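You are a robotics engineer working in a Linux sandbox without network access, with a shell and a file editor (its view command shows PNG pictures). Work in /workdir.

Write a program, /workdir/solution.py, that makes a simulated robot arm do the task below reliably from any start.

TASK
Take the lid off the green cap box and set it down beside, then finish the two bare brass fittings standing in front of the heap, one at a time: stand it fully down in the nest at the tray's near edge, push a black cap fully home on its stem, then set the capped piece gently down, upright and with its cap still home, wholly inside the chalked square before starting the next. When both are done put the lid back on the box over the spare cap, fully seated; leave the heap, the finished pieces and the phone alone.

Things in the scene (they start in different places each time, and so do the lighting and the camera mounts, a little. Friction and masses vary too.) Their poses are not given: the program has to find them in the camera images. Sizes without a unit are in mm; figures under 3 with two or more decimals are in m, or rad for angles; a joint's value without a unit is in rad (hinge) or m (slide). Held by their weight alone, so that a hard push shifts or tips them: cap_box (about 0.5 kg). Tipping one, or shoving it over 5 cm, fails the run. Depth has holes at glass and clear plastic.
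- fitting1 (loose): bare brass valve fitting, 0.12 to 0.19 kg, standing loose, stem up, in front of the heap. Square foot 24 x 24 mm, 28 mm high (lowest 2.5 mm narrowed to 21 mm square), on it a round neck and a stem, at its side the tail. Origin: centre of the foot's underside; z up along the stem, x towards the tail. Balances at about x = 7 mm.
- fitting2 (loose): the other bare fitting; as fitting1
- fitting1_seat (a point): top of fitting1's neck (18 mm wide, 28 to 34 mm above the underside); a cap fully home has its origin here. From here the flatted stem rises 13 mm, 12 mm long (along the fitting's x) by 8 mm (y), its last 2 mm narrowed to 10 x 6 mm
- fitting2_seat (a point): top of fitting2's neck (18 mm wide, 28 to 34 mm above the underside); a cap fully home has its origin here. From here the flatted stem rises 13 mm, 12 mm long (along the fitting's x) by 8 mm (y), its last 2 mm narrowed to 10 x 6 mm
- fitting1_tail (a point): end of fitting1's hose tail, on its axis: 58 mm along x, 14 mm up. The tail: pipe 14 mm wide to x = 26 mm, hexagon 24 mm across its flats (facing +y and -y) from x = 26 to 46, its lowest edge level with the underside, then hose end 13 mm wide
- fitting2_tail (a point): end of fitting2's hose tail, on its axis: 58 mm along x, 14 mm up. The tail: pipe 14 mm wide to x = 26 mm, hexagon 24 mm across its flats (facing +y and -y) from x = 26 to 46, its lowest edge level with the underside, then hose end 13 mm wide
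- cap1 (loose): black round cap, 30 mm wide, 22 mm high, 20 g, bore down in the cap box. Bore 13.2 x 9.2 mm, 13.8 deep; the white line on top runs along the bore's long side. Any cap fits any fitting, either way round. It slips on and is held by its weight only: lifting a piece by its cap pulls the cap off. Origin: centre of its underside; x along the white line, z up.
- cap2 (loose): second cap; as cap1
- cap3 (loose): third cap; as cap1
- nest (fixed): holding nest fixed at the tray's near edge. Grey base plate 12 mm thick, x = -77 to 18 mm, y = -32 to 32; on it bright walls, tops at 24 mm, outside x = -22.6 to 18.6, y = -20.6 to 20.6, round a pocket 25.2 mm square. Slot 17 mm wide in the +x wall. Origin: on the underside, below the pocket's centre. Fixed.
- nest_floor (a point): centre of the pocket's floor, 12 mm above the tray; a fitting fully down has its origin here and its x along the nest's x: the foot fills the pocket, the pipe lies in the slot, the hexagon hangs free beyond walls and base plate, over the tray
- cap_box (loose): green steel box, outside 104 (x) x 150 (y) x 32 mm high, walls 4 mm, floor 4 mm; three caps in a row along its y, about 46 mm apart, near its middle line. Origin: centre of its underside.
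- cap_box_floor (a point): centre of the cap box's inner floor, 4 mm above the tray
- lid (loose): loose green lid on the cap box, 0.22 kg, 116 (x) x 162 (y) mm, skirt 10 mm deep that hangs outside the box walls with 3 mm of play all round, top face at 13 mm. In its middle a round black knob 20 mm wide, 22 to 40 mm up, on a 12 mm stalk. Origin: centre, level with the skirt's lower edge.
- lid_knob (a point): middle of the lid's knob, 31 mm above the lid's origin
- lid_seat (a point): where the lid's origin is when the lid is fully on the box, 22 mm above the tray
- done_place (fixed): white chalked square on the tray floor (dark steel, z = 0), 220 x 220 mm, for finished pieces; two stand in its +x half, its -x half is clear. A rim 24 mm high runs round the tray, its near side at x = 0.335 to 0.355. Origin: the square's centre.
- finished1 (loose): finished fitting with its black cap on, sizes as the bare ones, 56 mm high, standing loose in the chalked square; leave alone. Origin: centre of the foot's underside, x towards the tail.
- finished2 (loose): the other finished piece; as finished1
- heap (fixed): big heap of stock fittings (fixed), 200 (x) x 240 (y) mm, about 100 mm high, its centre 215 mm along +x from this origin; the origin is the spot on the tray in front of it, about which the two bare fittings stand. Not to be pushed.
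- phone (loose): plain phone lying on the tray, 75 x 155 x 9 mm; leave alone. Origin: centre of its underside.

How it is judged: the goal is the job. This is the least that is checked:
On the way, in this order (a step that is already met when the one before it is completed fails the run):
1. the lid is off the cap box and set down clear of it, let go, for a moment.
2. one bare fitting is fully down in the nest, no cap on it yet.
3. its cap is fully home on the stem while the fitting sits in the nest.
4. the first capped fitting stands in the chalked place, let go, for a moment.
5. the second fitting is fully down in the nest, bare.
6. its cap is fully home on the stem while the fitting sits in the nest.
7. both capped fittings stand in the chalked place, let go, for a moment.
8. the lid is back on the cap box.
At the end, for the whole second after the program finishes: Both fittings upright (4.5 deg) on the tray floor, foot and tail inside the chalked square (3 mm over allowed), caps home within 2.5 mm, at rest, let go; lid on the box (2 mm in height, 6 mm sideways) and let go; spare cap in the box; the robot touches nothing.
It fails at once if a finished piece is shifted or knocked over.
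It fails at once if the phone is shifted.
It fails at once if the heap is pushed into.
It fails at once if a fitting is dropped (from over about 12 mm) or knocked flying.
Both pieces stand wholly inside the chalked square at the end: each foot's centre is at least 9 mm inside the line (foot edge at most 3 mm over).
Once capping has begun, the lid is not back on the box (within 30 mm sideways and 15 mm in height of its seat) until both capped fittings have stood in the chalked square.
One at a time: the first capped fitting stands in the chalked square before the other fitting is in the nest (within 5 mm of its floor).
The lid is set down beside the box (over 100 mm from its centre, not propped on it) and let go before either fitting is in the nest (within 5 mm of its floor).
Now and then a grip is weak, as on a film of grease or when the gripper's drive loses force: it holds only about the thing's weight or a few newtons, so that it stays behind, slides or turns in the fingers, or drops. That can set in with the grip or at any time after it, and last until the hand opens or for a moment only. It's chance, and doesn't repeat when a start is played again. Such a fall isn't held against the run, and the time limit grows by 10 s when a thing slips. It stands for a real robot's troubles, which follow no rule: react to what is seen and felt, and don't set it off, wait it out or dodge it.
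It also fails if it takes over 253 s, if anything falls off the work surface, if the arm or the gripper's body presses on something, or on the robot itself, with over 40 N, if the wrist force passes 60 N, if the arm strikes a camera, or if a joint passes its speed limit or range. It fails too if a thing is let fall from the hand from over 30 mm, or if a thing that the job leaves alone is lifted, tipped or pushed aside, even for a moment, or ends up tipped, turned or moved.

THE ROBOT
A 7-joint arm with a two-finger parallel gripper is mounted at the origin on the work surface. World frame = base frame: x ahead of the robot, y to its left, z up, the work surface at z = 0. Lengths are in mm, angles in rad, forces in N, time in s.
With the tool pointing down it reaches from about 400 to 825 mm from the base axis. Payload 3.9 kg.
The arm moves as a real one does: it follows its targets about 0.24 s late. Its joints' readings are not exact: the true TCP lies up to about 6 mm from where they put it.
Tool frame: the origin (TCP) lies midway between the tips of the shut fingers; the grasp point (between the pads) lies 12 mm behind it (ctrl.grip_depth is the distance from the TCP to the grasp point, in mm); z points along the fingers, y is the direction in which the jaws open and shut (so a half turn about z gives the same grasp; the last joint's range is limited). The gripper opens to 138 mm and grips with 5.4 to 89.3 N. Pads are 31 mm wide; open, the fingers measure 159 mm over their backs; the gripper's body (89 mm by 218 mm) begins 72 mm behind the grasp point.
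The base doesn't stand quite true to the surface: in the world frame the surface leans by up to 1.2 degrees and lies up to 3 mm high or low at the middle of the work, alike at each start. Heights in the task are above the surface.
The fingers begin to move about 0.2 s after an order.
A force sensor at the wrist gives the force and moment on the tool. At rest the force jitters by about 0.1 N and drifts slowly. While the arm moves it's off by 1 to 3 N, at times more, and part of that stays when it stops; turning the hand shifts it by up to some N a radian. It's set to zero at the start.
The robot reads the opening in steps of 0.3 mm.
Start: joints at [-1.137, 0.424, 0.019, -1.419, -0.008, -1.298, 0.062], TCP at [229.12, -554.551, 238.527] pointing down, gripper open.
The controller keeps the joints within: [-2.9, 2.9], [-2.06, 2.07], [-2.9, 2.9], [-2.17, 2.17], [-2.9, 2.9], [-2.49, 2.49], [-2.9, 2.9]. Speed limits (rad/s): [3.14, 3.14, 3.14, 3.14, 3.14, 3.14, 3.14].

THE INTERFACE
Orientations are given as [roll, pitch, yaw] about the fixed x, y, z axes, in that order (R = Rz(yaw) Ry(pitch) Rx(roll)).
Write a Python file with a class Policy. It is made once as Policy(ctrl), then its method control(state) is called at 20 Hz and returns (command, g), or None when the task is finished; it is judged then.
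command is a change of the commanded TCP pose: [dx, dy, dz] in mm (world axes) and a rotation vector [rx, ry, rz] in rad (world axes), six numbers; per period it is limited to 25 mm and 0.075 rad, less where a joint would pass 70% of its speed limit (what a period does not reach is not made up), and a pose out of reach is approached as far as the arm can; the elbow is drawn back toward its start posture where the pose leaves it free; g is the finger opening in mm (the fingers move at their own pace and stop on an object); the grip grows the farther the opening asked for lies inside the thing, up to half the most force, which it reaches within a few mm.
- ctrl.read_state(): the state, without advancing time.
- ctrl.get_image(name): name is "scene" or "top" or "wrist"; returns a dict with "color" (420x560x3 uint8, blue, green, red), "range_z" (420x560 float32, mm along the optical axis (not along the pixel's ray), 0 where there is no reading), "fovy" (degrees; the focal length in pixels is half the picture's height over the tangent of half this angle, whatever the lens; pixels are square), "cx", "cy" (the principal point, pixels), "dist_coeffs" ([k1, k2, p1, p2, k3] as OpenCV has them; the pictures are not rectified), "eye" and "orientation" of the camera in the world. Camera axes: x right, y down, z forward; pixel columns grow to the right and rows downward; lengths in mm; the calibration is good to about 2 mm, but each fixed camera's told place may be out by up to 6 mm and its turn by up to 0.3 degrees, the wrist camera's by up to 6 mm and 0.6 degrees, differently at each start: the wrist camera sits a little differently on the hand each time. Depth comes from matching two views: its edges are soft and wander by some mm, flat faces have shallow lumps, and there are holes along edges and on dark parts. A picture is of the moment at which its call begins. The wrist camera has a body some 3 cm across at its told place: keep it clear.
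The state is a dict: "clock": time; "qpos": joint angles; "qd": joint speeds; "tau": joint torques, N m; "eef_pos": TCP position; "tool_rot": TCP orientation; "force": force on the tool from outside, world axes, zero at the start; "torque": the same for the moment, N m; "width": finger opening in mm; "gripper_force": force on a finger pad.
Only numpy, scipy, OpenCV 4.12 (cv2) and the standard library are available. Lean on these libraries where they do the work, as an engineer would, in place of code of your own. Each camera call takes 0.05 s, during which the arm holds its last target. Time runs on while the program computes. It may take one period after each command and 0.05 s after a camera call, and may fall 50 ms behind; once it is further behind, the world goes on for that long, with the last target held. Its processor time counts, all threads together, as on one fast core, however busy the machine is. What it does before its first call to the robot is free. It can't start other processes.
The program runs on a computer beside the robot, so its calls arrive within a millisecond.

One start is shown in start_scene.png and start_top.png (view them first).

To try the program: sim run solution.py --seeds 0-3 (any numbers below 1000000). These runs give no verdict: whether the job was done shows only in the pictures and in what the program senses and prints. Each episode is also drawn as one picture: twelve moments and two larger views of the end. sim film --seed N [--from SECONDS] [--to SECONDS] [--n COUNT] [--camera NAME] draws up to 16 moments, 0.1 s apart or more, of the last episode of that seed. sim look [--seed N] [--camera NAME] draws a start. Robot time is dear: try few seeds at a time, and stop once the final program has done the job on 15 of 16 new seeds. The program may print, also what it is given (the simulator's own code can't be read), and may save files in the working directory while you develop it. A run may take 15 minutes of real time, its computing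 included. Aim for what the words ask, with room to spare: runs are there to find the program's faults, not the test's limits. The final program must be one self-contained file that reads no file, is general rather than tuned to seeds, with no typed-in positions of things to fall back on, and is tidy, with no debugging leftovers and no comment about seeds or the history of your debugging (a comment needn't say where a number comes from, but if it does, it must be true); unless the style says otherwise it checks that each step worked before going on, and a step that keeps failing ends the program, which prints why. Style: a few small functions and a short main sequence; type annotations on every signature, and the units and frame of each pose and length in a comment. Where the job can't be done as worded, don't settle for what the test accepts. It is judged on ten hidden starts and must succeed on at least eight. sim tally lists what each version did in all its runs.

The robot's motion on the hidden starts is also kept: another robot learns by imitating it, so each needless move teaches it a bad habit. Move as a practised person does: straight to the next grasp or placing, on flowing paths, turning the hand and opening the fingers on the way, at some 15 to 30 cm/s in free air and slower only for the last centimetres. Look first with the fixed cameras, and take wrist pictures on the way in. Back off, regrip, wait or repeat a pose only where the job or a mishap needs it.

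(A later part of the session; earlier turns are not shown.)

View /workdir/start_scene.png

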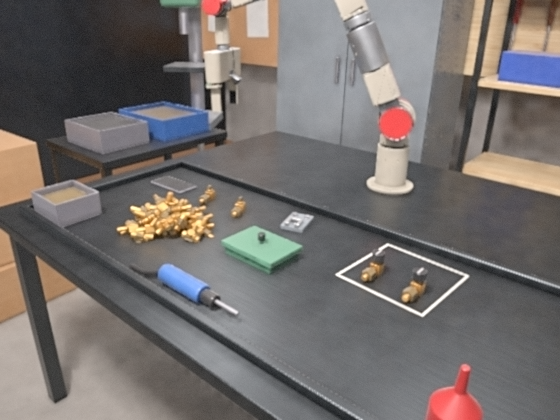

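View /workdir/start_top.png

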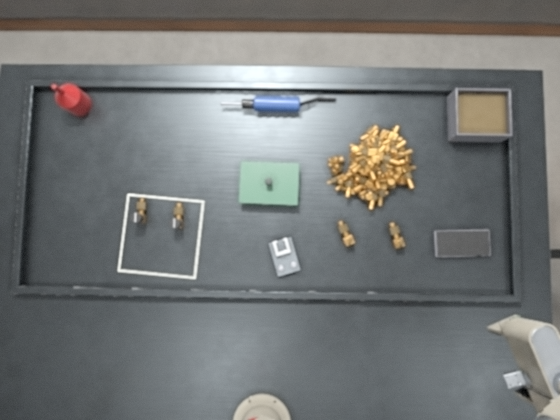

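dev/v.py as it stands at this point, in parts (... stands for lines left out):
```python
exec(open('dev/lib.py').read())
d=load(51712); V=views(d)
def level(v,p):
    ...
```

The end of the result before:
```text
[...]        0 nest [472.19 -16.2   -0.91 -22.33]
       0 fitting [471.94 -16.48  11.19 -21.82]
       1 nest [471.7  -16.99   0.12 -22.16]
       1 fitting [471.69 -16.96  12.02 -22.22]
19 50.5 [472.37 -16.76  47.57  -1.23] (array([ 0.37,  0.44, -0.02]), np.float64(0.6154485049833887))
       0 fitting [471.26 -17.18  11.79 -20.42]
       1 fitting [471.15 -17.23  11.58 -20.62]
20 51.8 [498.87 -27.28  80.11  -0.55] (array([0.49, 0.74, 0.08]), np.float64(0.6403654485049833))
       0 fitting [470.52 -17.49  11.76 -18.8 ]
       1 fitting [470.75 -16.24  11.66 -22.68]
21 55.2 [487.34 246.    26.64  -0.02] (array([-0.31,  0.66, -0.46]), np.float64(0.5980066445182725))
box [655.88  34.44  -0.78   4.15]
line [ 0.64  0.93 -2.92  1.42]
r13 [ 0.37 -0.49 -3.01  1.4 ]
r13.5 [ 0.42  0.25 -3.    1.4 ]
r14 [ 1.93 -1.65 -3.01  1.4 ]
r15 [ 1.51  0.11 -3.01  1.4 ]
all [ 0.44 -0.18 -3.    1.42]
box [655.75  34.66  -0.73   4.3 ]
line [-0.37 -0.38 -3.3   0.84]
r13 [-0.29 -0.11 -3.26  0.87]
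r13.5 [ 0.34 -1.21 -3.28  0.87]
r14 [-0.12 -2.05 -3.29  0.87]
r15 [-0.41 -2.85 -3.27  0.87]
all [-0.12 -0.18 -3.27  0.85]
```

```bash
cd /workdir; cat > dev/v.py <<'E'
exec(open('dev/lib.py').read())
d=load(51712); V=views(d)
sub=dict(rear=path((-12,-11,28),(-12,11,28),pitch=.7),front=path((12,-11,28),(12,11,28),pitch=.7),
 h26=both_sides(path((26,0,27.9),(26,12,20.9),pitch=.7)),h46=both_sides(path((46,0,27.9),(46,12,20.9),pitch=.7)),
 stemR=path((-5,-3,47),(-5,3,47),pitch=.5),stemF=path((5,-3,47),(5,3,47),pitch=.5))
for i in(6,7,15,16,12,21):
    st,v,h,p,im=V[i]
    g=np.array([-4,0,-15,0.]) if i not in(12,21) else np.array([-37.5,0,-5,0.])
    g=refine(h,FITTING,g,(3,.01 if i not in(7,16) else 2,0,0))
    print(i,g,{k:round(float(fit_edges(h,e,g,np.array([1.5,0,0,0]))[0]-g[0]),2) for k,e in sub.items()})
    X=np.arange(-10,58,2.); Z=np.where(abs(X)<=5,47,np.where(abs(X)<9,34,np.where(X<12,28,np.where(X<26,21,np.where(X<=46,27.9,20.5)))))
    at=place(g,np.c_[X,0*X,Z]); print('   ',(h.heights(at)-at[:,2]).round(1))
    X=np.arange(28,46,2.); 
    at=place(g,np.c_[X,0*X+5,0*X+25]); print('   ',(h.heights(at)-at[:,2]).round(1),end='')
    at=place(g,np.c_[X,0*X-5,0*X+25]); print('   ',(h.heights(at)-at[:,2]).round(1))
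E
python3 dev/v.py
```

```text
6 [ -4.    -0.29 -15.01   0.  ] {'rear': 1.24, 'front': -0.28, 'h26': 0.28, 'h46': -0.52, 'stemR': 0.55, 'stemF': 0.53}
    [18.9 13.2 13.4 -1.3  0.4  0.2  0.5  0.1  1.9 -0.1  0.4  1.3  0.7  0.2 -0.3  0.5 -0.4  2.3 -5.9 -1.6 -0.2 -0.3 -0.4 -0.1 -0.5 -0.4 -0.6 -0.6 -0.9 -1.  -0.6 -1.2 -0.5 -0.6]
    [-0.1 -0.1 -0.1 -0.4  0.1 -0.4 -0.5 -0.2  0.3]    [ 0.2  0.8  0.   0.2  0.1 -0.2  0.3 -0.  -0.2]
7 [ -5.97   0.29 -14.34   0.  ] {'rear': -0.3, 'front': 0.0, 'h26': 0.88, 'h46': 0.0, 'stemR': 1.39, 'stemF': 1.08}
    [ 18.9  13.1  13.5 -40.4  -0.4   0.4   0.5   0.3   3.7   0.8   0.6   4.5   0.5   0.4  -0.2  -0.    0.4   0.2  -7.2  -4.4  -0.2  -0.8  -0.3   0.3  -0.   -0.4  -0.6  -0.3  -0.4   0.2  -1.1  -0.8  -1.
  -0.8]
    [ 0.3  0.5 -0.5 -0.6 -0.5  0.1  0.3  0.2 -0.5]    [-2.2 -0.  -0.1  0.6  0.2  0.   0.2 -0.7 -0.4]
15 [ -3.7    0.   -15.36   0.  ] {'rear': 1.52, 'front': 0.0, 'h26': 0.28, 'h46': -0.55, 'stemR': 0.55, 'stemF': 0.28}
    [19.  13.1 13.  -1.7  0.   0.1 -0.1  0.1  0.9  0.6  0.3  1.9 -0.   0.8  0.1  0.2  0.3  1.4 -6.6 -1.  -1.1 -0.2 -0.3 -0.5  0.3 -0.2 -0.7 -0.2 -1.3 -0.7 -0.9 -0.5 -0.8 -0.9]
    [-0.3 -0.5 -0.3 -0.4  0.1  0.8 -0.1  0.2  0.2]    [ 0.4  0.7  0.2 -0.2  0.  -0.4 -0.4 -0.4 -0.3]
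16 [ -6.33  -1.1  -15.17   0.  ] {'rear': -1.55, 'front': -1.44, 'h26': -0.56, 'h46': -1.09, 'stemR': -0.28, 'stemF': -0.25}
    [18.8 13.4 13.  -0.6  0.5  0.3  0.5  0.1  0.8 -0.1 -0.1  2.6 -0.3  0.1  0.1  0.3  0.2  4.3 -4.  -0.7 -0.4 -0.9 -0.4 -0.3 -0.1 -0.2  0.  -0.5 -1.7 -0.7 -0.6 -0.7 -1.3 -1.1]
    [ 1.1  0.7  0.1 -0.7 -1.   0.5  0.6 -0.2 -0.6]    [ 0.3  0.4  0.7  0.2 -0.1 -0.3 -0.2 -0.1 -0.8]
12 [-37.56   0.25  -4.96   0.  ] {'rear': -1.31, 'front': 0.0, 'h26': 0.28, 'h46': 0.0, 'stemR': -1.22, 'stemF': 0.59}
    [90.5 85.7 85.2 76.5 75.7 74.7 74.  72.  77.8 76.7 52.9  1.1  0.   0.3  0.4  0.1  3.8  6.4 -2.6 -0.5 -0.4 -0.8 -0.5 -0.7 -1.2 -0.6 -0.6 -0.7 -1.  -0.8 -0.2 -0.4 -0.8 -0.8]
    [ 0.3  0.4 -0.  -0.   0.3 -0.6 -0.4 -0.   0.2]    [-0.8  0.4 -0.  -0.  -0.2  0.   0.  -0.2  0.4]
21 [-37.22   0.    -5.56   0.  ] {'rear': 0.33, 'front': 0.61, 'h26': 0.0, 'h46': -1.47, 'stemR': 1.2, 'stemF': -0.87}
    [90.6 86.3 84.7 76.7 75.7 74.3 73.6 71.9 78.4 76.5 16.8 -1.4 -2.4 -2.2 -2.4 -2.1  2.2  4.9 -4.7 -2.1 -1.8 -0.8 -0.9 -1.2 -0.3 -0.6 -0.1  0.5 -1.7  0.6  0.1  1.4  0.7  0.6]
    [-0.9 -0.5 -0.3 -0.3  0.1  0.1  nan  1.   0.5]    [-1.1 -1.  -1.2 -0.7  0.1  0.  -0.   0.2  0.7]
```

```bash
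cd /workdir; python3 - <<'E'
s=open('solution.py').read()
head=s[:s.index('# ---------------------------------------------------------------- moving')]
# ---- models
a=head.index('@dataclass(frozen=True'); b=head.index('def finger_edges')
head=head[:a]+'''def both_sides(edges: Array) -> Array:
    """Edge samples together with their mirror image in y."""
    return np.vstack([edges, edges * [1, -1, 1, 1, -1, 1]])


def points(*grids: Array) -> Array:
    """The points of several grids as one list."""
    return np.vstack([g.reshape(-1, 3) for g in grids])


def fitting_shape(x: Array, y: Array) -> Array:
    """A fitting's outline: foot and hexagon, joined by the thinner tail."""
    return (abs(y) < np.where((abs(x) < 12) | (abs(x - 36) < 10), 12, 6.5)) & (abs(x - 23) < 35)


@dataclass(frozen=True, eq=False)
class Model:
    """What the cameras see of a thing; mm, in its own frame."""
    name: str
    face: Array                # points on surfaces that face up
    edges: Array               # samples of the edges that show in a colour picture
    shape: Shape               # outline of the part whose heights lie within `band`
    band: tuple[float, float]
    radius: float              # of a circle round the origin that holds the outline


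TAIL_FACE = points(grid(np.linspace(30, 42, 5), [-5, 5], 25), grid([15, 17, 19], [-1, 1], 21),
                   grid([50, 52, 54], [-1, 1], 19.7))
BODY_EDGES = np.vstack([oblong(12, 12, 28), path((26, 0, 27.9), (46, 0, 27.9)),
                        both_sides(path((26, 0, 27.9), (26, 12, 20.9), (46, 12, 20.9), (46, 0, 27.9)))])
FITTING = Model("fitting", points(TAIL_FACE, grid([-2, 0, 2], [-1, 1], 47)),
                np.vstack([BODY_EDGES, oblong(5, 3, 47, 1)]), fitting_shape, (15, 54), 64)
PIECE = Model("capped piece", TAIL_FACE, np.vstack([BODY_EDGES, ring(13, 56)]), fitting_shape, (15, 64), 64)
CAP = Model("cap", points(grid(np.linspace(-7, 7, 7), np.linspace(-7, 7, 7), 22)),
            np.vstack([oblong(13, 1.5, 22, 1), ring(13, 22), ring(15, 20.5)]),
            lambda x, y: np.hypot(x, y) < 15, (14, 30), 21)
LID = Model("lid", points(grid(np.linspace(-45, 50, 8), [-72, -58, -44, 44, 58, 72], 13)),
            np.vstack([oblong(58, 81, 13, 4), ring(10, 40)]),
            lambda x, y: (abs(x) < 58) & (abs(y) < 81), (0, 44), 104)
BOX = Model("box", points(grid([-40, -32, -24, 24, 32, 40], np.linspace(-60, 60, 12), 4)),
            np.vstack([oblong(52, 75, 32, 5), oblong(48, 71, 32, 5)]),
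            lambda x, y: (abs(x) < 52) & (abs(y) < 75), (2, 40), 96)
NEST = Model("nest", points(grid(np.linspace(-18, 14, 12), [-16.6, 16.6], 24), grid([-17.6], range(-12, 13, 3), 24)),
             both_sides(path((-22.6, 0, 24), (-22.6, 20.6, 24), (18.6, 20.6, 24), (18.6, 8.5, 24), (12.6, 8.5, 24),
                             (12.6, 12.6, 24), (-12.6, 12.6, 24), (-12.6, 0, 24))),
             lambda x, y: (abs(x + 2) < 20.6) & (abs(y) < 20.6) & ~((x > -12.6) & (abs(y) < 12)), (18, 31), 32)


'''+head[b:]
head=head.replace('''        self.rotation, self.eye = camera
''','''        self.rotation, self.eye = camera
        self.floor = 0.0  # height of the tray floor, once level() has measured it
''')
head=head.replace('''np.nan)


def within''','''np.nan)

    def level(self, hand: Array) -> None:
        """Swing the view about the TCP, at pose `hand`, until the tray floor in it is level."""
        where = place(hand * [1, 1, 0, 1], points(grid(range(-20, 200, 8), range(-170, 170, 8), 0)))
        plane = fit_floor(where - hand[:3], self.heights(where), (15, 5, 3, 2))
        swing = Rotation.from_rotvec([-plane[1], plane[0], 0]).as_matrix()
        self.rotation, self.eye = swing @ self.rotation, swing @ (self.eye - hand[:3]) + hand[:3]
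        self.floor = plane[2]


def fit_floor(where: Array, z: Array, limits: Sequence[float]) -> Array:
    """Slopes in x and y and height (mm) of the plane that most heights `z` share, within shrinking `limits`."""
    terms, plane = np.c_[where[:, :2], np.ones(len(z))], np.zeros(3)
    for limit in limits:
        flat = abs(terms @ plane - z) < limit
        if flat.sum() < 50:
            raise Mishap("the tray floor is not in sight")
        plane = np.linalg.lstsq(terms[flat], z[flat], rcond=None)[0]
    return plane


def within''')
a=head.index('    z = View(image, camera_of'); b=head.index('    return Rotation.from_rotvec([plane[1]')
head=head[:a]+'    plane = fit_floor(where, View(image, camera_of(image)).heights(where), (25, 10, 5, 4, 4))\n'+head[b:]
head=head.replace('where = MAP[20:-30:4, ::4].reshape(-1, 3)','where = points(MAP[20:-30:4, ::4])')
head=head.replace('''is than `pose` says, and how much it leans (rad)."""''','''is than `pose` says, and how much it slopes (mm end to end)."""''')
head=head.replace("float(np.hypot(*plane[:2]))","float(np.ptp(terms @ plane))")
a=head.index('def line_yaw'); b=head.index('def seen_hand')
head=head[:a]+'''def line_yaw(view: View, cap: Array) -> float:
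    """Direction (rad) of the white line on a cap."""
    side = np.arange(-14, 14.1, 0.75)
    where = grid(cap[0] + side, cap[1] + side, cap[2] + 22)
    score, line = match(view.sample(view.color, where).min(2), where,
                        lambda x, y: np.exp(-(y / 2) ** 2), 9, np.radians(np.arange(-90, 90, 5)))
    if score < 0.45:
        raise Mishap("the cap's white line is not in sight")
    return line[3]


def spot(view: View, model: Model, guess: Array, reach: float, swing: float,
         others: Sequence[tuple[Array, float]] = ()) -> tuple[float, Array]:
    """Score and rough pose of a thing within `reach` (mm) and `swing` (rad) of `guess`, from depth.

    What lies in the circles `others` (centre pose, radius in mm) is left out.
    """
    side = np.arange(-model.radius - reach, model.radius + reach, max(1.0, model.radius / 40))
    where = grid(guess[0] + side, guess[1] + side, guess[2] + np.median(model.edges[:, 2]))
    heights = view.heights(where) - guess[2]
    mask = (heights > model.band[0]) & (heights < model.band[1])
    for centre, radius in others:
        mask &= np.linalg.norm(where[..., :2] - centre[:2], axis=2) > radius
    yaws = guess[3] + np.linspace(-swing, swing, 1 if model is CAP else 2 * int(swing / 0.08) + 1)
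    score, pose = match(mask, where, model.shape, model.radius, yaws)
    return score, np.r_[pose[:2], guess[2], pose[3]]


def locate(view: View, model: Model, guess: Array, reach: float) -> Array:
    """Exact pose of a thing that lies within `reach` (mm) of `guess` and is turned about like it."""
    score, pose = spot(view, model, guess, reach, 0.25)
    if score < 0.5:
        raise Mishap(f"the {model.name} is not in sight")
    if model is CAP:
        pose[3] = line_yaw(view, pose)
    return refine(view, model, pose)


'''+head[b:]
head=head.replace('''    fittings: list[Array]  # nearest to the nest first
''','''    fittings: list[Array]  # the bare ones, nearest to the nest first
    finished: list[Array]  # middles of the pieces that stand in the square
''').replace("    lid: Array\n","")
head=head.replace('''def find_fittings(view: View) -> list[Array]:
    """The two brass things in front of the heap; the stem marks the end that the foot is at."""
    brass = blobs(view, (8, 70, 50), (32, 255, 255), 22)
''','''def find_fittings(view: View, brass: list[Array]) -> list[Array]:
    """The two brass patches in front of the heap; the stem marks the end that the foot is at."""
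''')
head=head.replace('''    return Layout(shifted(box, z=LID_SEAT), box, find_park(heights, box, square), nest, square,
                  sorted(find_fittings(view), key=lambda fitting: distance(fitting, nest)))''','''    brass = blobs(view, (8, 70, 50), (32, 255, 255), 22)
    return Layout(box, find_park(heights, box, square), nest, square,
                  sorted(find_fittings(view, brass), key=lambda fitting: distance(fitting, nest)),
                  [blob for blob in brass if distance(blob, square) < 150])''')
head=head.replace("58 + 14, 81 + 14","58 + 17, 81 + 17").replace("for spot in spots","for park in spots").replace("spot[:2], 12","park[:2], 12").replace("np.r_[spot, box","np.r_[park, box").replace("> 600:","> 400:")
tail='''# ---------------------------------------------------------------- moving

PERIOD = 0.05                        # s
DOWN = np.diag([1.0, -1.0, -1.0])    # the tool frame's axes in the hand frame
UP = np.array([0.0, 0.0, 1.0, 0.0])  # added to a pose, raises it by 1 mm
START: Frame = (turn(-1.179), np.array([229.12, -554.551, 238.527]))  # the arm's start as commanded; world frame


class Arm:
    """Moves the hand by overlapping smooth strokes, and reads its senses."""

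    def __init__(self, ctrl: Any, tray: Frame) -> None:
        self.ctrl, self.tray = ctrl, tray
        self.sent = within(tray, START)   # the hand frame as last commanded
        self.aim = np.r_[self.sent[1], np.arctan2(self.sent[0][1, 0], self.sent[0][0, 0])]  # present pose of the path
        self.strokes: list[Array] = []    # changes of `aim` still to come, one for each period
        self.opening = 50.0               # mm asked of the fingers
        self.held: float | None = None    # width (mm) of what the fingers hold
        self.camera_error = np.zeros(4)   # pose at which the wrist camera sees the hand frame
        self.sense(ctrl.read_state())

    def sense(self, state: dict[str, Any]) -> None:
        """Take in the robot's state; `hand` is in the world frame, `pose` in the tray frame."""
        self.state = state
        self.hand: Frame = (Rotation.from_euler("xyz", state["tool_rot"]).as_matrix() @ DOWN, state["eef_pos"])
        axes, origin = within(self.tray, self.hand)
        self.pose = np.r_[origin, self.aim[3] + wrap(np.arctan2(axes[1, 0], axes[0, 0]) - self.aim[3])]

    def command(self) -> tuple[Array, float]:
        """Advance one period: the change of the TCP's pose (mm, rad; world axes) and the finger opening."""
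        if self.strokes:
            self.aim = self.aim + self.strokes.pop(0)
        shift = self.aim[:3] - self.sent[1]
        spin = Rotation.from_matrix(turn(self.aim[3]) @ self.sent[0].T).as_rotvec()
        share = 1 / max(1, np.linalg.norm(shift) / 24, np.linalg.norm(spin) / 0.072)
        self.sent = Rotation.from_rotvec(share * spin).as_matrix() @ self.sent[0], self.sent[1] + share * shift
        return share * np.r_[self.tray[0] @ shift, self.tray[0] @ spin], self.opening

    def look(self) -> tuple[View, View]:
        """One wrist picture, as a view in the tray frame and as a view in the hand frame."""
        self.sense(self.ctrl.read_state())
        image = self.ctrl.get_image("wrist")
        mount = within((turn(self.camera_error[3]), self.camera_error[:3]), within(self.hand, camera_of(image)))
        axes, origin = within(self.tray, self.hand)
        view = View(image, (axes @ mount[0], axes @ mount[1] + origin))
        view.level(self.pose)
        return view, View(image, mount)

    @property
    def goal(self) -> Array:
        """The pose at which the strokes under way end."""
        return self.aim + sum(self.strokes)

    def move(self, goal: Array, speed: float = 270) -> None:
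        """Add a straight stroke (top speed in mm/s) that brings the end of the path to `goal`."""
        change = goal - self.goal
        cruise = max(np.linalg.norm(change[:3]) / speed, abs(change[3]) / 1.3) / PERIOD
        profile = np.convolve(np.ones(int(cruise) + 1), np.hanning(int(np.clip(cruise + 4, 6, 11)))[1:-1])
        self.strokes += [np.zeros(4)] * (len(profile) - len(self.strokes))
        for i, share in enumerate(profile / profile.sum()):
            self.strokes[i] = self.strokes[i] + share * change

    def move_to_height(self, z: float, speed: float) -> None:
        """Add a vertical stroke (mm/s) that ends the path at height `z` (mm)."""
        self.move(self.goal + UP * (z - self.goal[2]), speed)

    def travel(self, goal: Array) -> None:
        """Add a stroke through free air, turning the way that keeps the last joint within its range."""
        bearing = np.arctan2(goal[1], goal[0])
        self.move(np.r_[goal[:3], bearing + np.clip(wrap(goal[3] - bearing), -2.7, 2.7)])

    def halt(self) -> None:
        """Drop the strokes under way and keep the present height."""
        self.strokes = []
        self.aim = self.aim + UP * (self.pose[2] - self.aim[2])

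    def wait(self, done: Callable[[], bool], patience: float) -> Steps:
        """Wait until `done`, at most `patience` seconds, minding the grip; says whether it came about."""
        for _ in range(round(patience / PERIOD)):
            if done():
                return True
            yield
            if self.held is not None and self.state["width"] < self.held - 3:
                raise Mishap("it slips out of the fingers")
            if np.linalg.norm(self.state["force"]) > 28 and self.pose[2] > self.aim[2]:
                raise Mishap("the hand has run into something")
        return False

    def near(self, gap: float) -> Steps:
        """Wait until the hand is within `gap` (mm, sideways) of the end of its path, and about turned."""
        if not (yield from self.wait(lambda: distance(self.pose, self.goal) < gap
                                     and abs(self.pose[3] - self.goal[3]) < gap / 100, 8)):
            raise Mishap("the arm does not get there")

    def rise(self, clear: float, speed: float) -> Steps:
        """Go straight up (mm/s); returns, still rising, when the TCP is at height `clear` (mm)."""
        self.move_to_height(max(clear + 3 + speed / 8, self.goal[2]), speed)
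        yield from self.wait(lambda: self.pose[2] > clear, 3)

    def sink(self, goal: Array, speed: float, tolerance: float) -> Steps:
        """Bend the path down to `goal` (mm/s) and wait until the hand is within `tolerance` (mm) sideways."""
        errors = []

        def there() -> bool:
            errors.append(distance(self.pose, goal))
            return max(errors[-3:]) < tolerance and self.pose[2] < goal[2] + 3

        end = self.goal
        self.move(np.r_[goal[:2], end[2], end[3] + wrap(goal[3] - end[3])], 120)
        self.move_to_height(goal[2], speed)
        for _ in range(3):
            if (yield from self.wait(there, len(self.strokes) * PERIOD + 0.9)):
                return
            self.move(self.goal + np.r_[goal[:2] - self.pose[:2], 0, 0])
        raise Mishap("the arm does not get there")

    def press(self, z: float, force: float) -> Steps:
        """Sink slowly, giving way to side loads, until `force` (N) is felt at height `z` (mm).

        Says whether it got there; a thing that bars the way with 12 N ends it early.
        """
        rest = self.state["force"].copy()

        def down() -> bool:
            load = self.state["force"] - rest
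            if np.hypot(*load[:2]) > 2.5:
                self.aim = self.aim + np.r_[0.03 * load[:2], 0, 0]
            if len(self.strokes) < 3:
                self.aim = self.aim - UP * 0.45
            return load[2] > (force if self.pose[2] < z + 1.5 else 12) or self.pose[2] < z - 3

        self.move_to_height(min(z + 1, self.goal[2]), 20)
        yield from self.wait(down, 8)
        self.halt()
        return self.pose[2] < z + 2.5

    def grip(self, width: float) -> Steps:
        """Close on something `width` mm wide."""
        self.opening = width - 7
        firm = yield from self.wait(lambda: self.state["gripper_force"] > 30, 1)
        if not firm or abs(self.state["width"] - width) > 4:
            raise Mishap(f"the grip is wrong: {self.state['width']:.0f} mm, {self.state['gripper_force']:.0f} N")
        self.held = self.state["width"]

    def let_go(self, width: float) -> Steps:
        """Open the fingers clear of something `width` mm wide."""
        self.held, self.opening = None, width + 24
        yield from self.wait(lambda: self.state["width"] > width + 16, 1)


# ---------------------------------------------------------------- handling one thing

LID_SEAT, BOX_FLOOR, NEST_FLOOR, CAP_SEAT = 22.0, 4.0, 12.0, 34.0  # mm above the origin of what they sit on
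CRUISE = 80.0  # mm above the tray; the empty fingers pass over everything but the heap
LOST = 80.0    # mm; how far a thing may be from where it was last felt


@dataclass
class Thing:
    """A thing to be moved."""
    model: Model
    pose: Array    # where it last stood; tray frame
    doubt: float   # mm by which that may be out
    grasp: Array   # the hand's pose in the thing's frame
    width: float   # mm between the pads
    top: float     # mm; its height
    held: Array | None = None  # its pose in the hand frame while it is carried

    @property
    def is_round(self) -> bool:
        """Whether it can lie in the fingers at any yaw."""
        return self.model in (LID, CAP)

    def hand_for(self, pose: Array) -> Array:
        """The hand's pose that has the carried thing at `pose`."""
        return shifted(pose, *inverse(self.held))


def approach(arm: Arm, thing: Thing, hover: float, gap: float) -> Steps:
    """Head for height `hover` (mm) above the thing and locate it from `gap` mm short; returns the view."""
    arm.opening = thing.width + 20
    goal = shifted(thing.pose, *thing.grasp)
    arm.travel(np.r_[goal[:2], max(hover, thing.pose[2] + thing.top + 10), goal[3]])
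    yield from arm.near(gap)
    if not thing.doubt:
        return None
    view = arm.look()[0]
    thing.pose = locate(view, thing.model, thing.pose, thing.doubt)
    if thing.model is CAP:
        thing.grasp[3] = goal[3] - thing.pose[3]
    return view


def check_hold(close: View, thing: Thing, slope: float) -> None:
    """Measure how the thing lies in the fingers; it may slope by `slope` mm from end to end."""
    if thing.model is CAP:
        thing.held[3] += wrap(line_yaw(close, thing.held) - thing.held[3], np.pi)
    held = refine(close, thing.model, thing.held, (4, 0, 0, 0.07 * thing.is_round))
    if held[2] < -thing.grasp[2] - 5 or face_error(close, thing.model, held)[1] > slope:
        raise Mishap("it slides or turns in the fingers")
    thing.held = held


def pick(arm: Arm, thing: Thing, lift: float, speed: float) -> Steps:
    """Take the thing from above, raise it `lift` mm (at `speed` mm/s) and see that it has come along."""
    yield from arm.sink(shifted(thing.pose, *thing.grasp), 110, 2)
    yield from arm.grip(thing.width)
    thing.held = shifted(inverse(arm.pose), *thing.pose) * [1, 0, 1, thing.is_round]
    yield from arm.rise(arm.pose[2] + lift, speed)
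    check_hold(arm.look()[1], thing, 12)


def put(arm: Arm, thing: Thing, target: Array, depth: float, force: float) -> Steps:
    """Seat the thing at `target` with `force` (N), the last `depth` mm being a close fit, and leave it."""
    goal = thing.hand_for(target)
    for x, y in ((0, 0), (1.5, 0), (-1.5, 0), (0, 1.5), (0, -1.5)):
        yield from arm.sink(shifted(goal, x, y, depth + 3), 70, 0.9 if depth else 3)
        if (yield from arm.press(goal[2], force)) or not depth:
            break
        yield from arm.rise(goal[2] + depth + 1, 30)
    else:
        raise Mishap("it does not go in")
    thing.pose, thing.held = shifted(arm.pose, *thing.held), None
    yield from arm.let_go(thing.width)
    yield from arm.rise(target[2] + thing.top + 2, 140)


def check_put(view: View, thing: Thing, target: Array, sideways: float) -> None:
    """See that the thing stands level at `target`, within `sideways` mm."""
    pose = refine(view, thing.model, thing.pose)
    if distance(pose, target) > sideways or abs(pose[2] - target[2]) > 2 or face_error(view, thing.model, pose)[1] > 3:
        raise Mishap("it does not stand as it should")
    thing.pose, thing.doubt = pose, 10


def back_off(arm: Arm, thing: Thing) -> Steps:
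    """After a mishap: put back what is still in the fingers, open them and rise."""
    arm.halt()
    arm.held, last_felt = None, arm.pose
    if thing.held is not None and arm.state["width"] > arm.opening + 2:
        home = thing.hand_for(thing.pose)
        if distance(arm.goal, home) > 10:
            arm.travel(np.r_[home[:2], max(arm.goal[2], home[2] + 45), home[3]])
        if (yield from arm.wait(lambda: arm.state["width"] < arm.opening + 2 or distance(arm.pose, home) < 3, 4)):
            last_felt = arm.pose
        if arm.state["width"] > arm.opening + 2:
            yield from arm.press(home[2], 3)
    if thing.held is not None:
        thing.pose, thing.held = np.r_[shifted(last_felt, *thing.held)[:2], thing.pose[2:]], None
    arm.halt()
    thing.doubt = LOST
    yield from arm.let_go(thing.width)
    yield from arm.rise(CRUISE, 140)


def search(arm: Arm, thing: Thing, others: Sequence[tuple[Array, float]]) -> Steps:
    """Find a lost thing from above, whatever it has landed on and however it is turned."""
    arm.opening = 110
    arm.travel(np.r_[shifted(np.r_[thing.pose[:3], arm.goal[3]], x=-25)[:2], CRUISE + 45, arm.goal[3]])
    yield from arm.wait(lambda: np.linalg.norm(arm.pose - arm.goal) < 8, 5)
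    view = arm.look()[0]
    swing = np.pi / 2 if thing.model is LID else np.pi
    levels = (2, 12, 22, 34, 46, 56) if thing.model is CAP else (2, 12, 22)
    score, pose = max((spot(view, thing.model, np.r_[thing.pose[:2], view.floor + z, 0], LOST, swing, others)
                       for z in levels), key=lambda found: found[0])
    if score < 0.5:
        raise Mishap(f"the {thing.model.name} is not in sight")
    thing.pose, thing.doubt = shifted(pose, z=face_error(view, thing.model, pose)[0]), 10
    if thing.model is CAP:
        thing.grasp[3] = free_yaw(view, thing.pose, arm.goal[3]) - thing.pose[3]


def free_yaw(view: View, cap: Array, present: float) -> float:
    """The hand's yaw (rad), preferably near `present`, at which the fingers have room beside a cap."""
    fingers = points(grid(range(-17, 18, 2), [-36, -32, -28, -24, 24, 28, 32, 36], 22))

    def cost(yaw: float) -> float:
        blocked = view.heights(place(np.r_[cap[:3], yaw], fingers)) > cap[2] + 6
        return blocked.sum() + abs(yaw - present)

    return min(np.radians(np.arange(-120, 121, 10)), key=cost)


# ---------------------------------------------------------------- the job

KNOB_GRASP = (0.0, 0.0, 20.0, 0.0)  # the hand's pose in the frame of the thing it holds
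FOOT_GRASP = (3.0, 0.0, 15.0, 0.0)  # above the nest's walls
HEX_GRASP = (38.0, 0.0, 5.0, 0.0)   # clear of the cap and of the nest
CAP_PITCH = 46.0                    # mm along the box's y
TRIES = 4


class Job:
    """The steps of the job; each checks its result and raises Mishap if that is wrong."""

    def __init__(self, arm: Arm, layout: Layout) -> None:
        self.arm, self.at = arm, layout
        self.floor = 0.0  # mm; height of the tray floor as the wrist camera finds it
        self.side = np.sign(layout.square[1] - layout.nest[1])
        self.waiting_caps = [0.0, self.side * CAP_PITCH, -self.side * CAP_PITCH]  # mm along the box's y

    def run(self) -> Steps:
        """The main sequence."""
        lid = Thing(LID, shifted(self.at.box, z=LID_SEAT), 25, np.array(KNOB_GRASP), 20, 40)
        yield from self.calibrate(lid)
        yield from self.attempt("take the lid off", self.lid_off, lid)
        for y in (45 * self.side, -45 * self.side):
            fitting = Thing(FITTING, self.at.fittings.pop(0), 20, np.array(FOOT_GRASP), 24, 47)
            yield from self.attempt("nest the fitting", self.nest_fitting, fitting)
            yield from self.attempt("cap the fitting", self.put_cap_on, self.next_cap())
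            piece = Thing(PIECE, shifted(self.at.nest, z=NEST_FLOOR), 0, np.array(HEX_GRASP), 24, 56)
            yield from self.attempt("set the piece down", self.set_down, piece, shifted(self.at.square, -68, y))
        yield from self.attempt("put the lid back", self.lid_on, lid)
        yield from self.arm.wait(lambda: not self.arm.strokes, 1)

    def attempt(self, what: str, step: Callable[..., Steps], thing: Thing, *where: Array) -> Steps:
        """Do a step; after a mishap find the thing again and repeat it, a few times at most."""
        for tries in range(TRIES):
            try:
                if tries:
                    yield from back_off(self.arm, thing)
                    yield from search(self.arm, thing, self.bystanders())
                return (yield from step(thing, *where))
            except Mishap as mishap:
                print(f"{self.arm.state['clock']:.1f} s, trying to {what}: {mishap}")
        raise Mishap(f"could not {what} in {TRIES} tries")

    def bystanders(self) -> list[tuple[Array, float]]:
        """Circles (centre pose, radius in mm) round the things not to be taken for a lost one."""
        return ([(piece, 48) for piece in self.at.finished]
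                + [(shifted(fitting, x=22), 42) for fitting in self.at.fittings]
                + [(shifted(self.at.box, y=y), 18) for y in self.waiting_caps])

    def next_cap(self) -> Thing:
        """A cap in the box, to be gripped across the row, where the fingers have room."""
        across = np.copysign(np.pi / 2, self.at.nest[3] - self.at.box[3])
        pose = shifted(self.at.box, y=self.waiting_caps.pop(0), z=BOX_FLOOR)
        return Thing(CAP, pose, 16, np.array([0, 0, 4, across]), 30, 22)

    def calibrate(self, lid: Thing) -> Steps:
        """On the way to the lid, find the wrist camera's true place from its view of the fingers."""
        arm, errors = self.arm, []
        arm.travel(shifted(lid.pose, z=85))
        for gap in (480, 330, 180):
            yield from arm.near(gap)
            errors.append(seen_hand(arm.look()[1], arm.state["width"]))
        arm.camera_error = np.median(errors, 0)

    def lid_off(self, lid: Thing) -> Steps:
        """Lift the lid off the box and set it down beside."""
        arm, at, first_sight = self.arm, self.at, lid.doubt > 10
        view = yield from approach(arm, lid, lid.pose[2] + 85, 25)
        if first_sight:
            self.floor = view.floor
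            at.park[:2] += lid.pose[:2] - at.box[:2]
            at.box = shifted(lid.pose, z=-LID_SEAT)
            for pose in (at.park, at.nest, at.square, *at.fittings):
                pose[2] = self.floor
        yield from pick(arm, lid, max(at.box[2] + 35 - lid.pose[2], 6), 70)
        arm.travel(lid.hand_for(at.park) + UP * 40)
        yield from arm.near(30)
        view, close = arm.look()
        at.park[2] = view.floor
        check_hold(close, lid, 25)
        yield from put(arm, lid, at.park, 0, 3)
        check_put(arm.look()[0], lid, at.park, 12)

    def nest_fitting(self, fitting: Thing) -> Steps:
        """Stand a bare fitting fully down in the nest."""
        arm, at = self.arm, self.at
        yield from approach(arm, fitting, self.floor + CRUISE, 50)
        yield from pick(arm, fitting, 18 if distance(fitting.pose, at.nest) < 100 else 6, 70)
        arm.travel(fitting.hand_for(at.nest) + UP * 42)
        yield from arm.near(105)
        view, close = arm.look()
        at.nest = locate(view, NEST, at.nest, 20)
        check_hold(close, fitting, 4)
        yield from arm.near(35)
        target = shifted(at.nest, z=NEST_FLOOR)
        yield from put(arm, fitting, target, 12, 5)
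        check_put(arm.look()[0], fitting, target, 3)

    def put_cap_on(self, cap: Thing) -> Steps:
        """Fetch a cap and push it home on the stem of the fitting in the nest."""
        arm, at, first_sight = self.arm, self.at, cap.doubt > 10
        view = yield from approach(arm, cap, self.floor + 70, 22)
        if first_sight:
            at.box = refine(view, BOX, at.box, (5, 5, 0, 0.06))
        yield from pick(arm, cap, max(at.box[2] + 34 - cap.pose[2], 14), 100)
        seat = shifted(at.nest, z=NEST_FLOOR + CAP_SEAT)
        hand_yaws = [seat[3] + wrap(half - cap.held[3]) for half in (0, np.pi)]
        seat[3] = cap.held[3] + min(hand_yaws, key=lambda yaw: abs(yaw - arm.pose[3]) + abs(yaw - at.nest[3]))
        arm.travel(cap.hand_for(seat) + UP * 30)
        yield from arm.near(45)
        check_hold(arm.look()[1], cap, 2)
        yield from arm.near(25)
        yield from put(arm, cap, seat, 13, 6)
        check_put(arm.look()[0], cap, seat, 3)

    def set_down(self, piece: Thing, target: Array) -> Steps:
        """Take the capped piece by its hexagon and stand it at `target` in the chalked square."""
        arm = self.arm
        yield from approach(arm, piece, self.floor + CRUISE, 15)
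        yield from pick(arm, piece, 13, 45)
        arm.travel(piece.hand_for(target) + UP * 16)
        yield from arm.near(30)
        target[2] = arm.look()[0].floor
        yield from put(arm, piece, target, 0, 3)
        view = arm.look()[0]
        check_put(view, piece, target, 12)
        if abs(face_error(view, CAP, shifted(piece.pose, z=CAP_SEAT))[0]) > 2:
            raise Mishap("the cap is not home")
        self.at.finished.append(shifted(piece.pose, x=22))

    def lid_on(self, lid: Thing) -> Steps:
        """Put the lid back on the box."""
        arm, seat = self.arm, shifted(self.at.box, z=LID_SEAT)
        yield from approach(arm, lid, self.floor + CRUISE, 25)
        yield from pick(arm, lid, max(seat[2] + 10 - lid.pose[2], 10), 100)
        arm.travel(lid.hand_for(seat) + UP * 26)
        yield from arm.near(45)
        check_hold(arm.look()[1], lid, 6)
        yield from put(arm, lid, seat, 10, 4)
        check_put(arm.look()[0], lid, seat, 5)


class Policy:
    """Surveys the tray with the top camera, then plays the job one period at a time."""

    def __init__(self, ctrl: Any) -> None:
        self.ctrl = ctrl
        self.arm: Arm | None = None
        self.steps = self.work()

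    def work(self) -> Steps:
        """The whole run."""
        image = self.ctrl.get_image("top")
        tray = find_tray(image)
        layout = survey(View(image, within(tray, camera_of(image))))
        self.arm = Arm(self.ctrl, tray)
        yield from Job(self.arm, layout).run()

    def control(self, state: dict[str, Any]) -> tuple[Array, float] | None:
        """The next command, or None when the job is done or cannot be done."""
        if self.arm:
            self.arm.sense(state)
        try:
            next(self.steps)
        except StopIteration:
            return None
        except Mishap as mishap:
            print(f"Giving up: {mishap}.")
            return None
        return self.arm.command()
'''
open('solution.py','w').write(head+tail)
w=open('dev/wrap.py').read()
w=w.replace("class Policy:","""_cp = check_put
def check_put(view, thing, target, sideways):
    try:
        p = _refine(view, thing.model, thing.pose); print('  put', thing.model.name[:5], (p - target) * [1, 1, 1, 57.3], 'slope %.1f' % face_error(view, thing.model, p)[1], 'felt', (thing.pose - target)[:3])
    except Mishap: pass
    _cp(view, thing, target, sideways)
_ch = check_hold
def check_hold(close, thing, slope):
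    try: _ch(close, thing, slope)
    finally:
        try:
            e = face_error(close, thing.model, thing.held)
            if abs(e[0] + thing.held[2] + thing.grasp[2]) > 1.5 or e[1] > 2: print('  held', thing.model.name[:5], thing.held, np.array(e))
        except Mishap: pass
_pr = Arm.press
def _press(self, z, f):
    r = yield from _pr(self, z, f)
    if not r: print('  blocked %.1f' % self.state['clock'], self.pose[2] - z)
    return r
Arm.press = _press
class Policy:""")
open('dev/wrap.py','w').write(w)
E
cat solution.py dev/wrap.py > dev/t.py; sim run dev/t.py --seeds 1-3
```

```text
seed 1: stopped at 0.12 s: the program stopped with an error, or used up its computing time (0.12 s, 0.07 s of it while the program computed)
  peaks (forces smoothed over 0.04 s; joint_speed as a share of its limit): {'wrist_N': 0.92, 'joint_speed': 0.01}
  printed:
    Traceback (most recent call last):
      File "/workdir/dev/t.py", line 917, in control
        if a: s.log.append((st, a.aim.copy(), a.pose.copy(), a.trim.copy(), a.opening))
                                                             ^^^^^^
    AttributeError: 'Arm' object has no attribute 'trim'
seed 2: stopped at 0.11 s: the program stopped with an error, or used up its computing time (0.11 s, 0.06 s of it while the program computed)
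  peaks (forces smoothed over 0.04 s; joint_speed as a share of its limit): {'wrist_N': 0.91, 'joint_speed': 0.01}
  printed:
    Traceback (most recent call last):
      File "/workdir/dev/t.py", line 917, in control
        if a: s.log.append((st, a.aim.copy(), a.pose.copy(), a.trim.copy(), a.opening))
                                                             ^^^^^^
    AttributeError: 'Arm' object has no attribute 'trim'
seed 3: stopped at 0.12 s: the program stopped with an error, or used up its computing time (0.12 s, 0.07 s of it while the program computed)
  peaks (forces smoothed over 0.04 s; joint_speed as a share of its limit): {'wrist_N': 0.92, 'joint_speed': 0.01}
  printed:
    Traceback (most recent call last):
      File "/workdir/dev/t.py", line 917, in control
        if a: s.log.append((st, a.aim.copy(), a.pose.copy(), a.trim.copy(), a.opening))
                                                             ^^^^^^
    AttributeError: 'Arm' object has no attribute 'trim'
3 run
```

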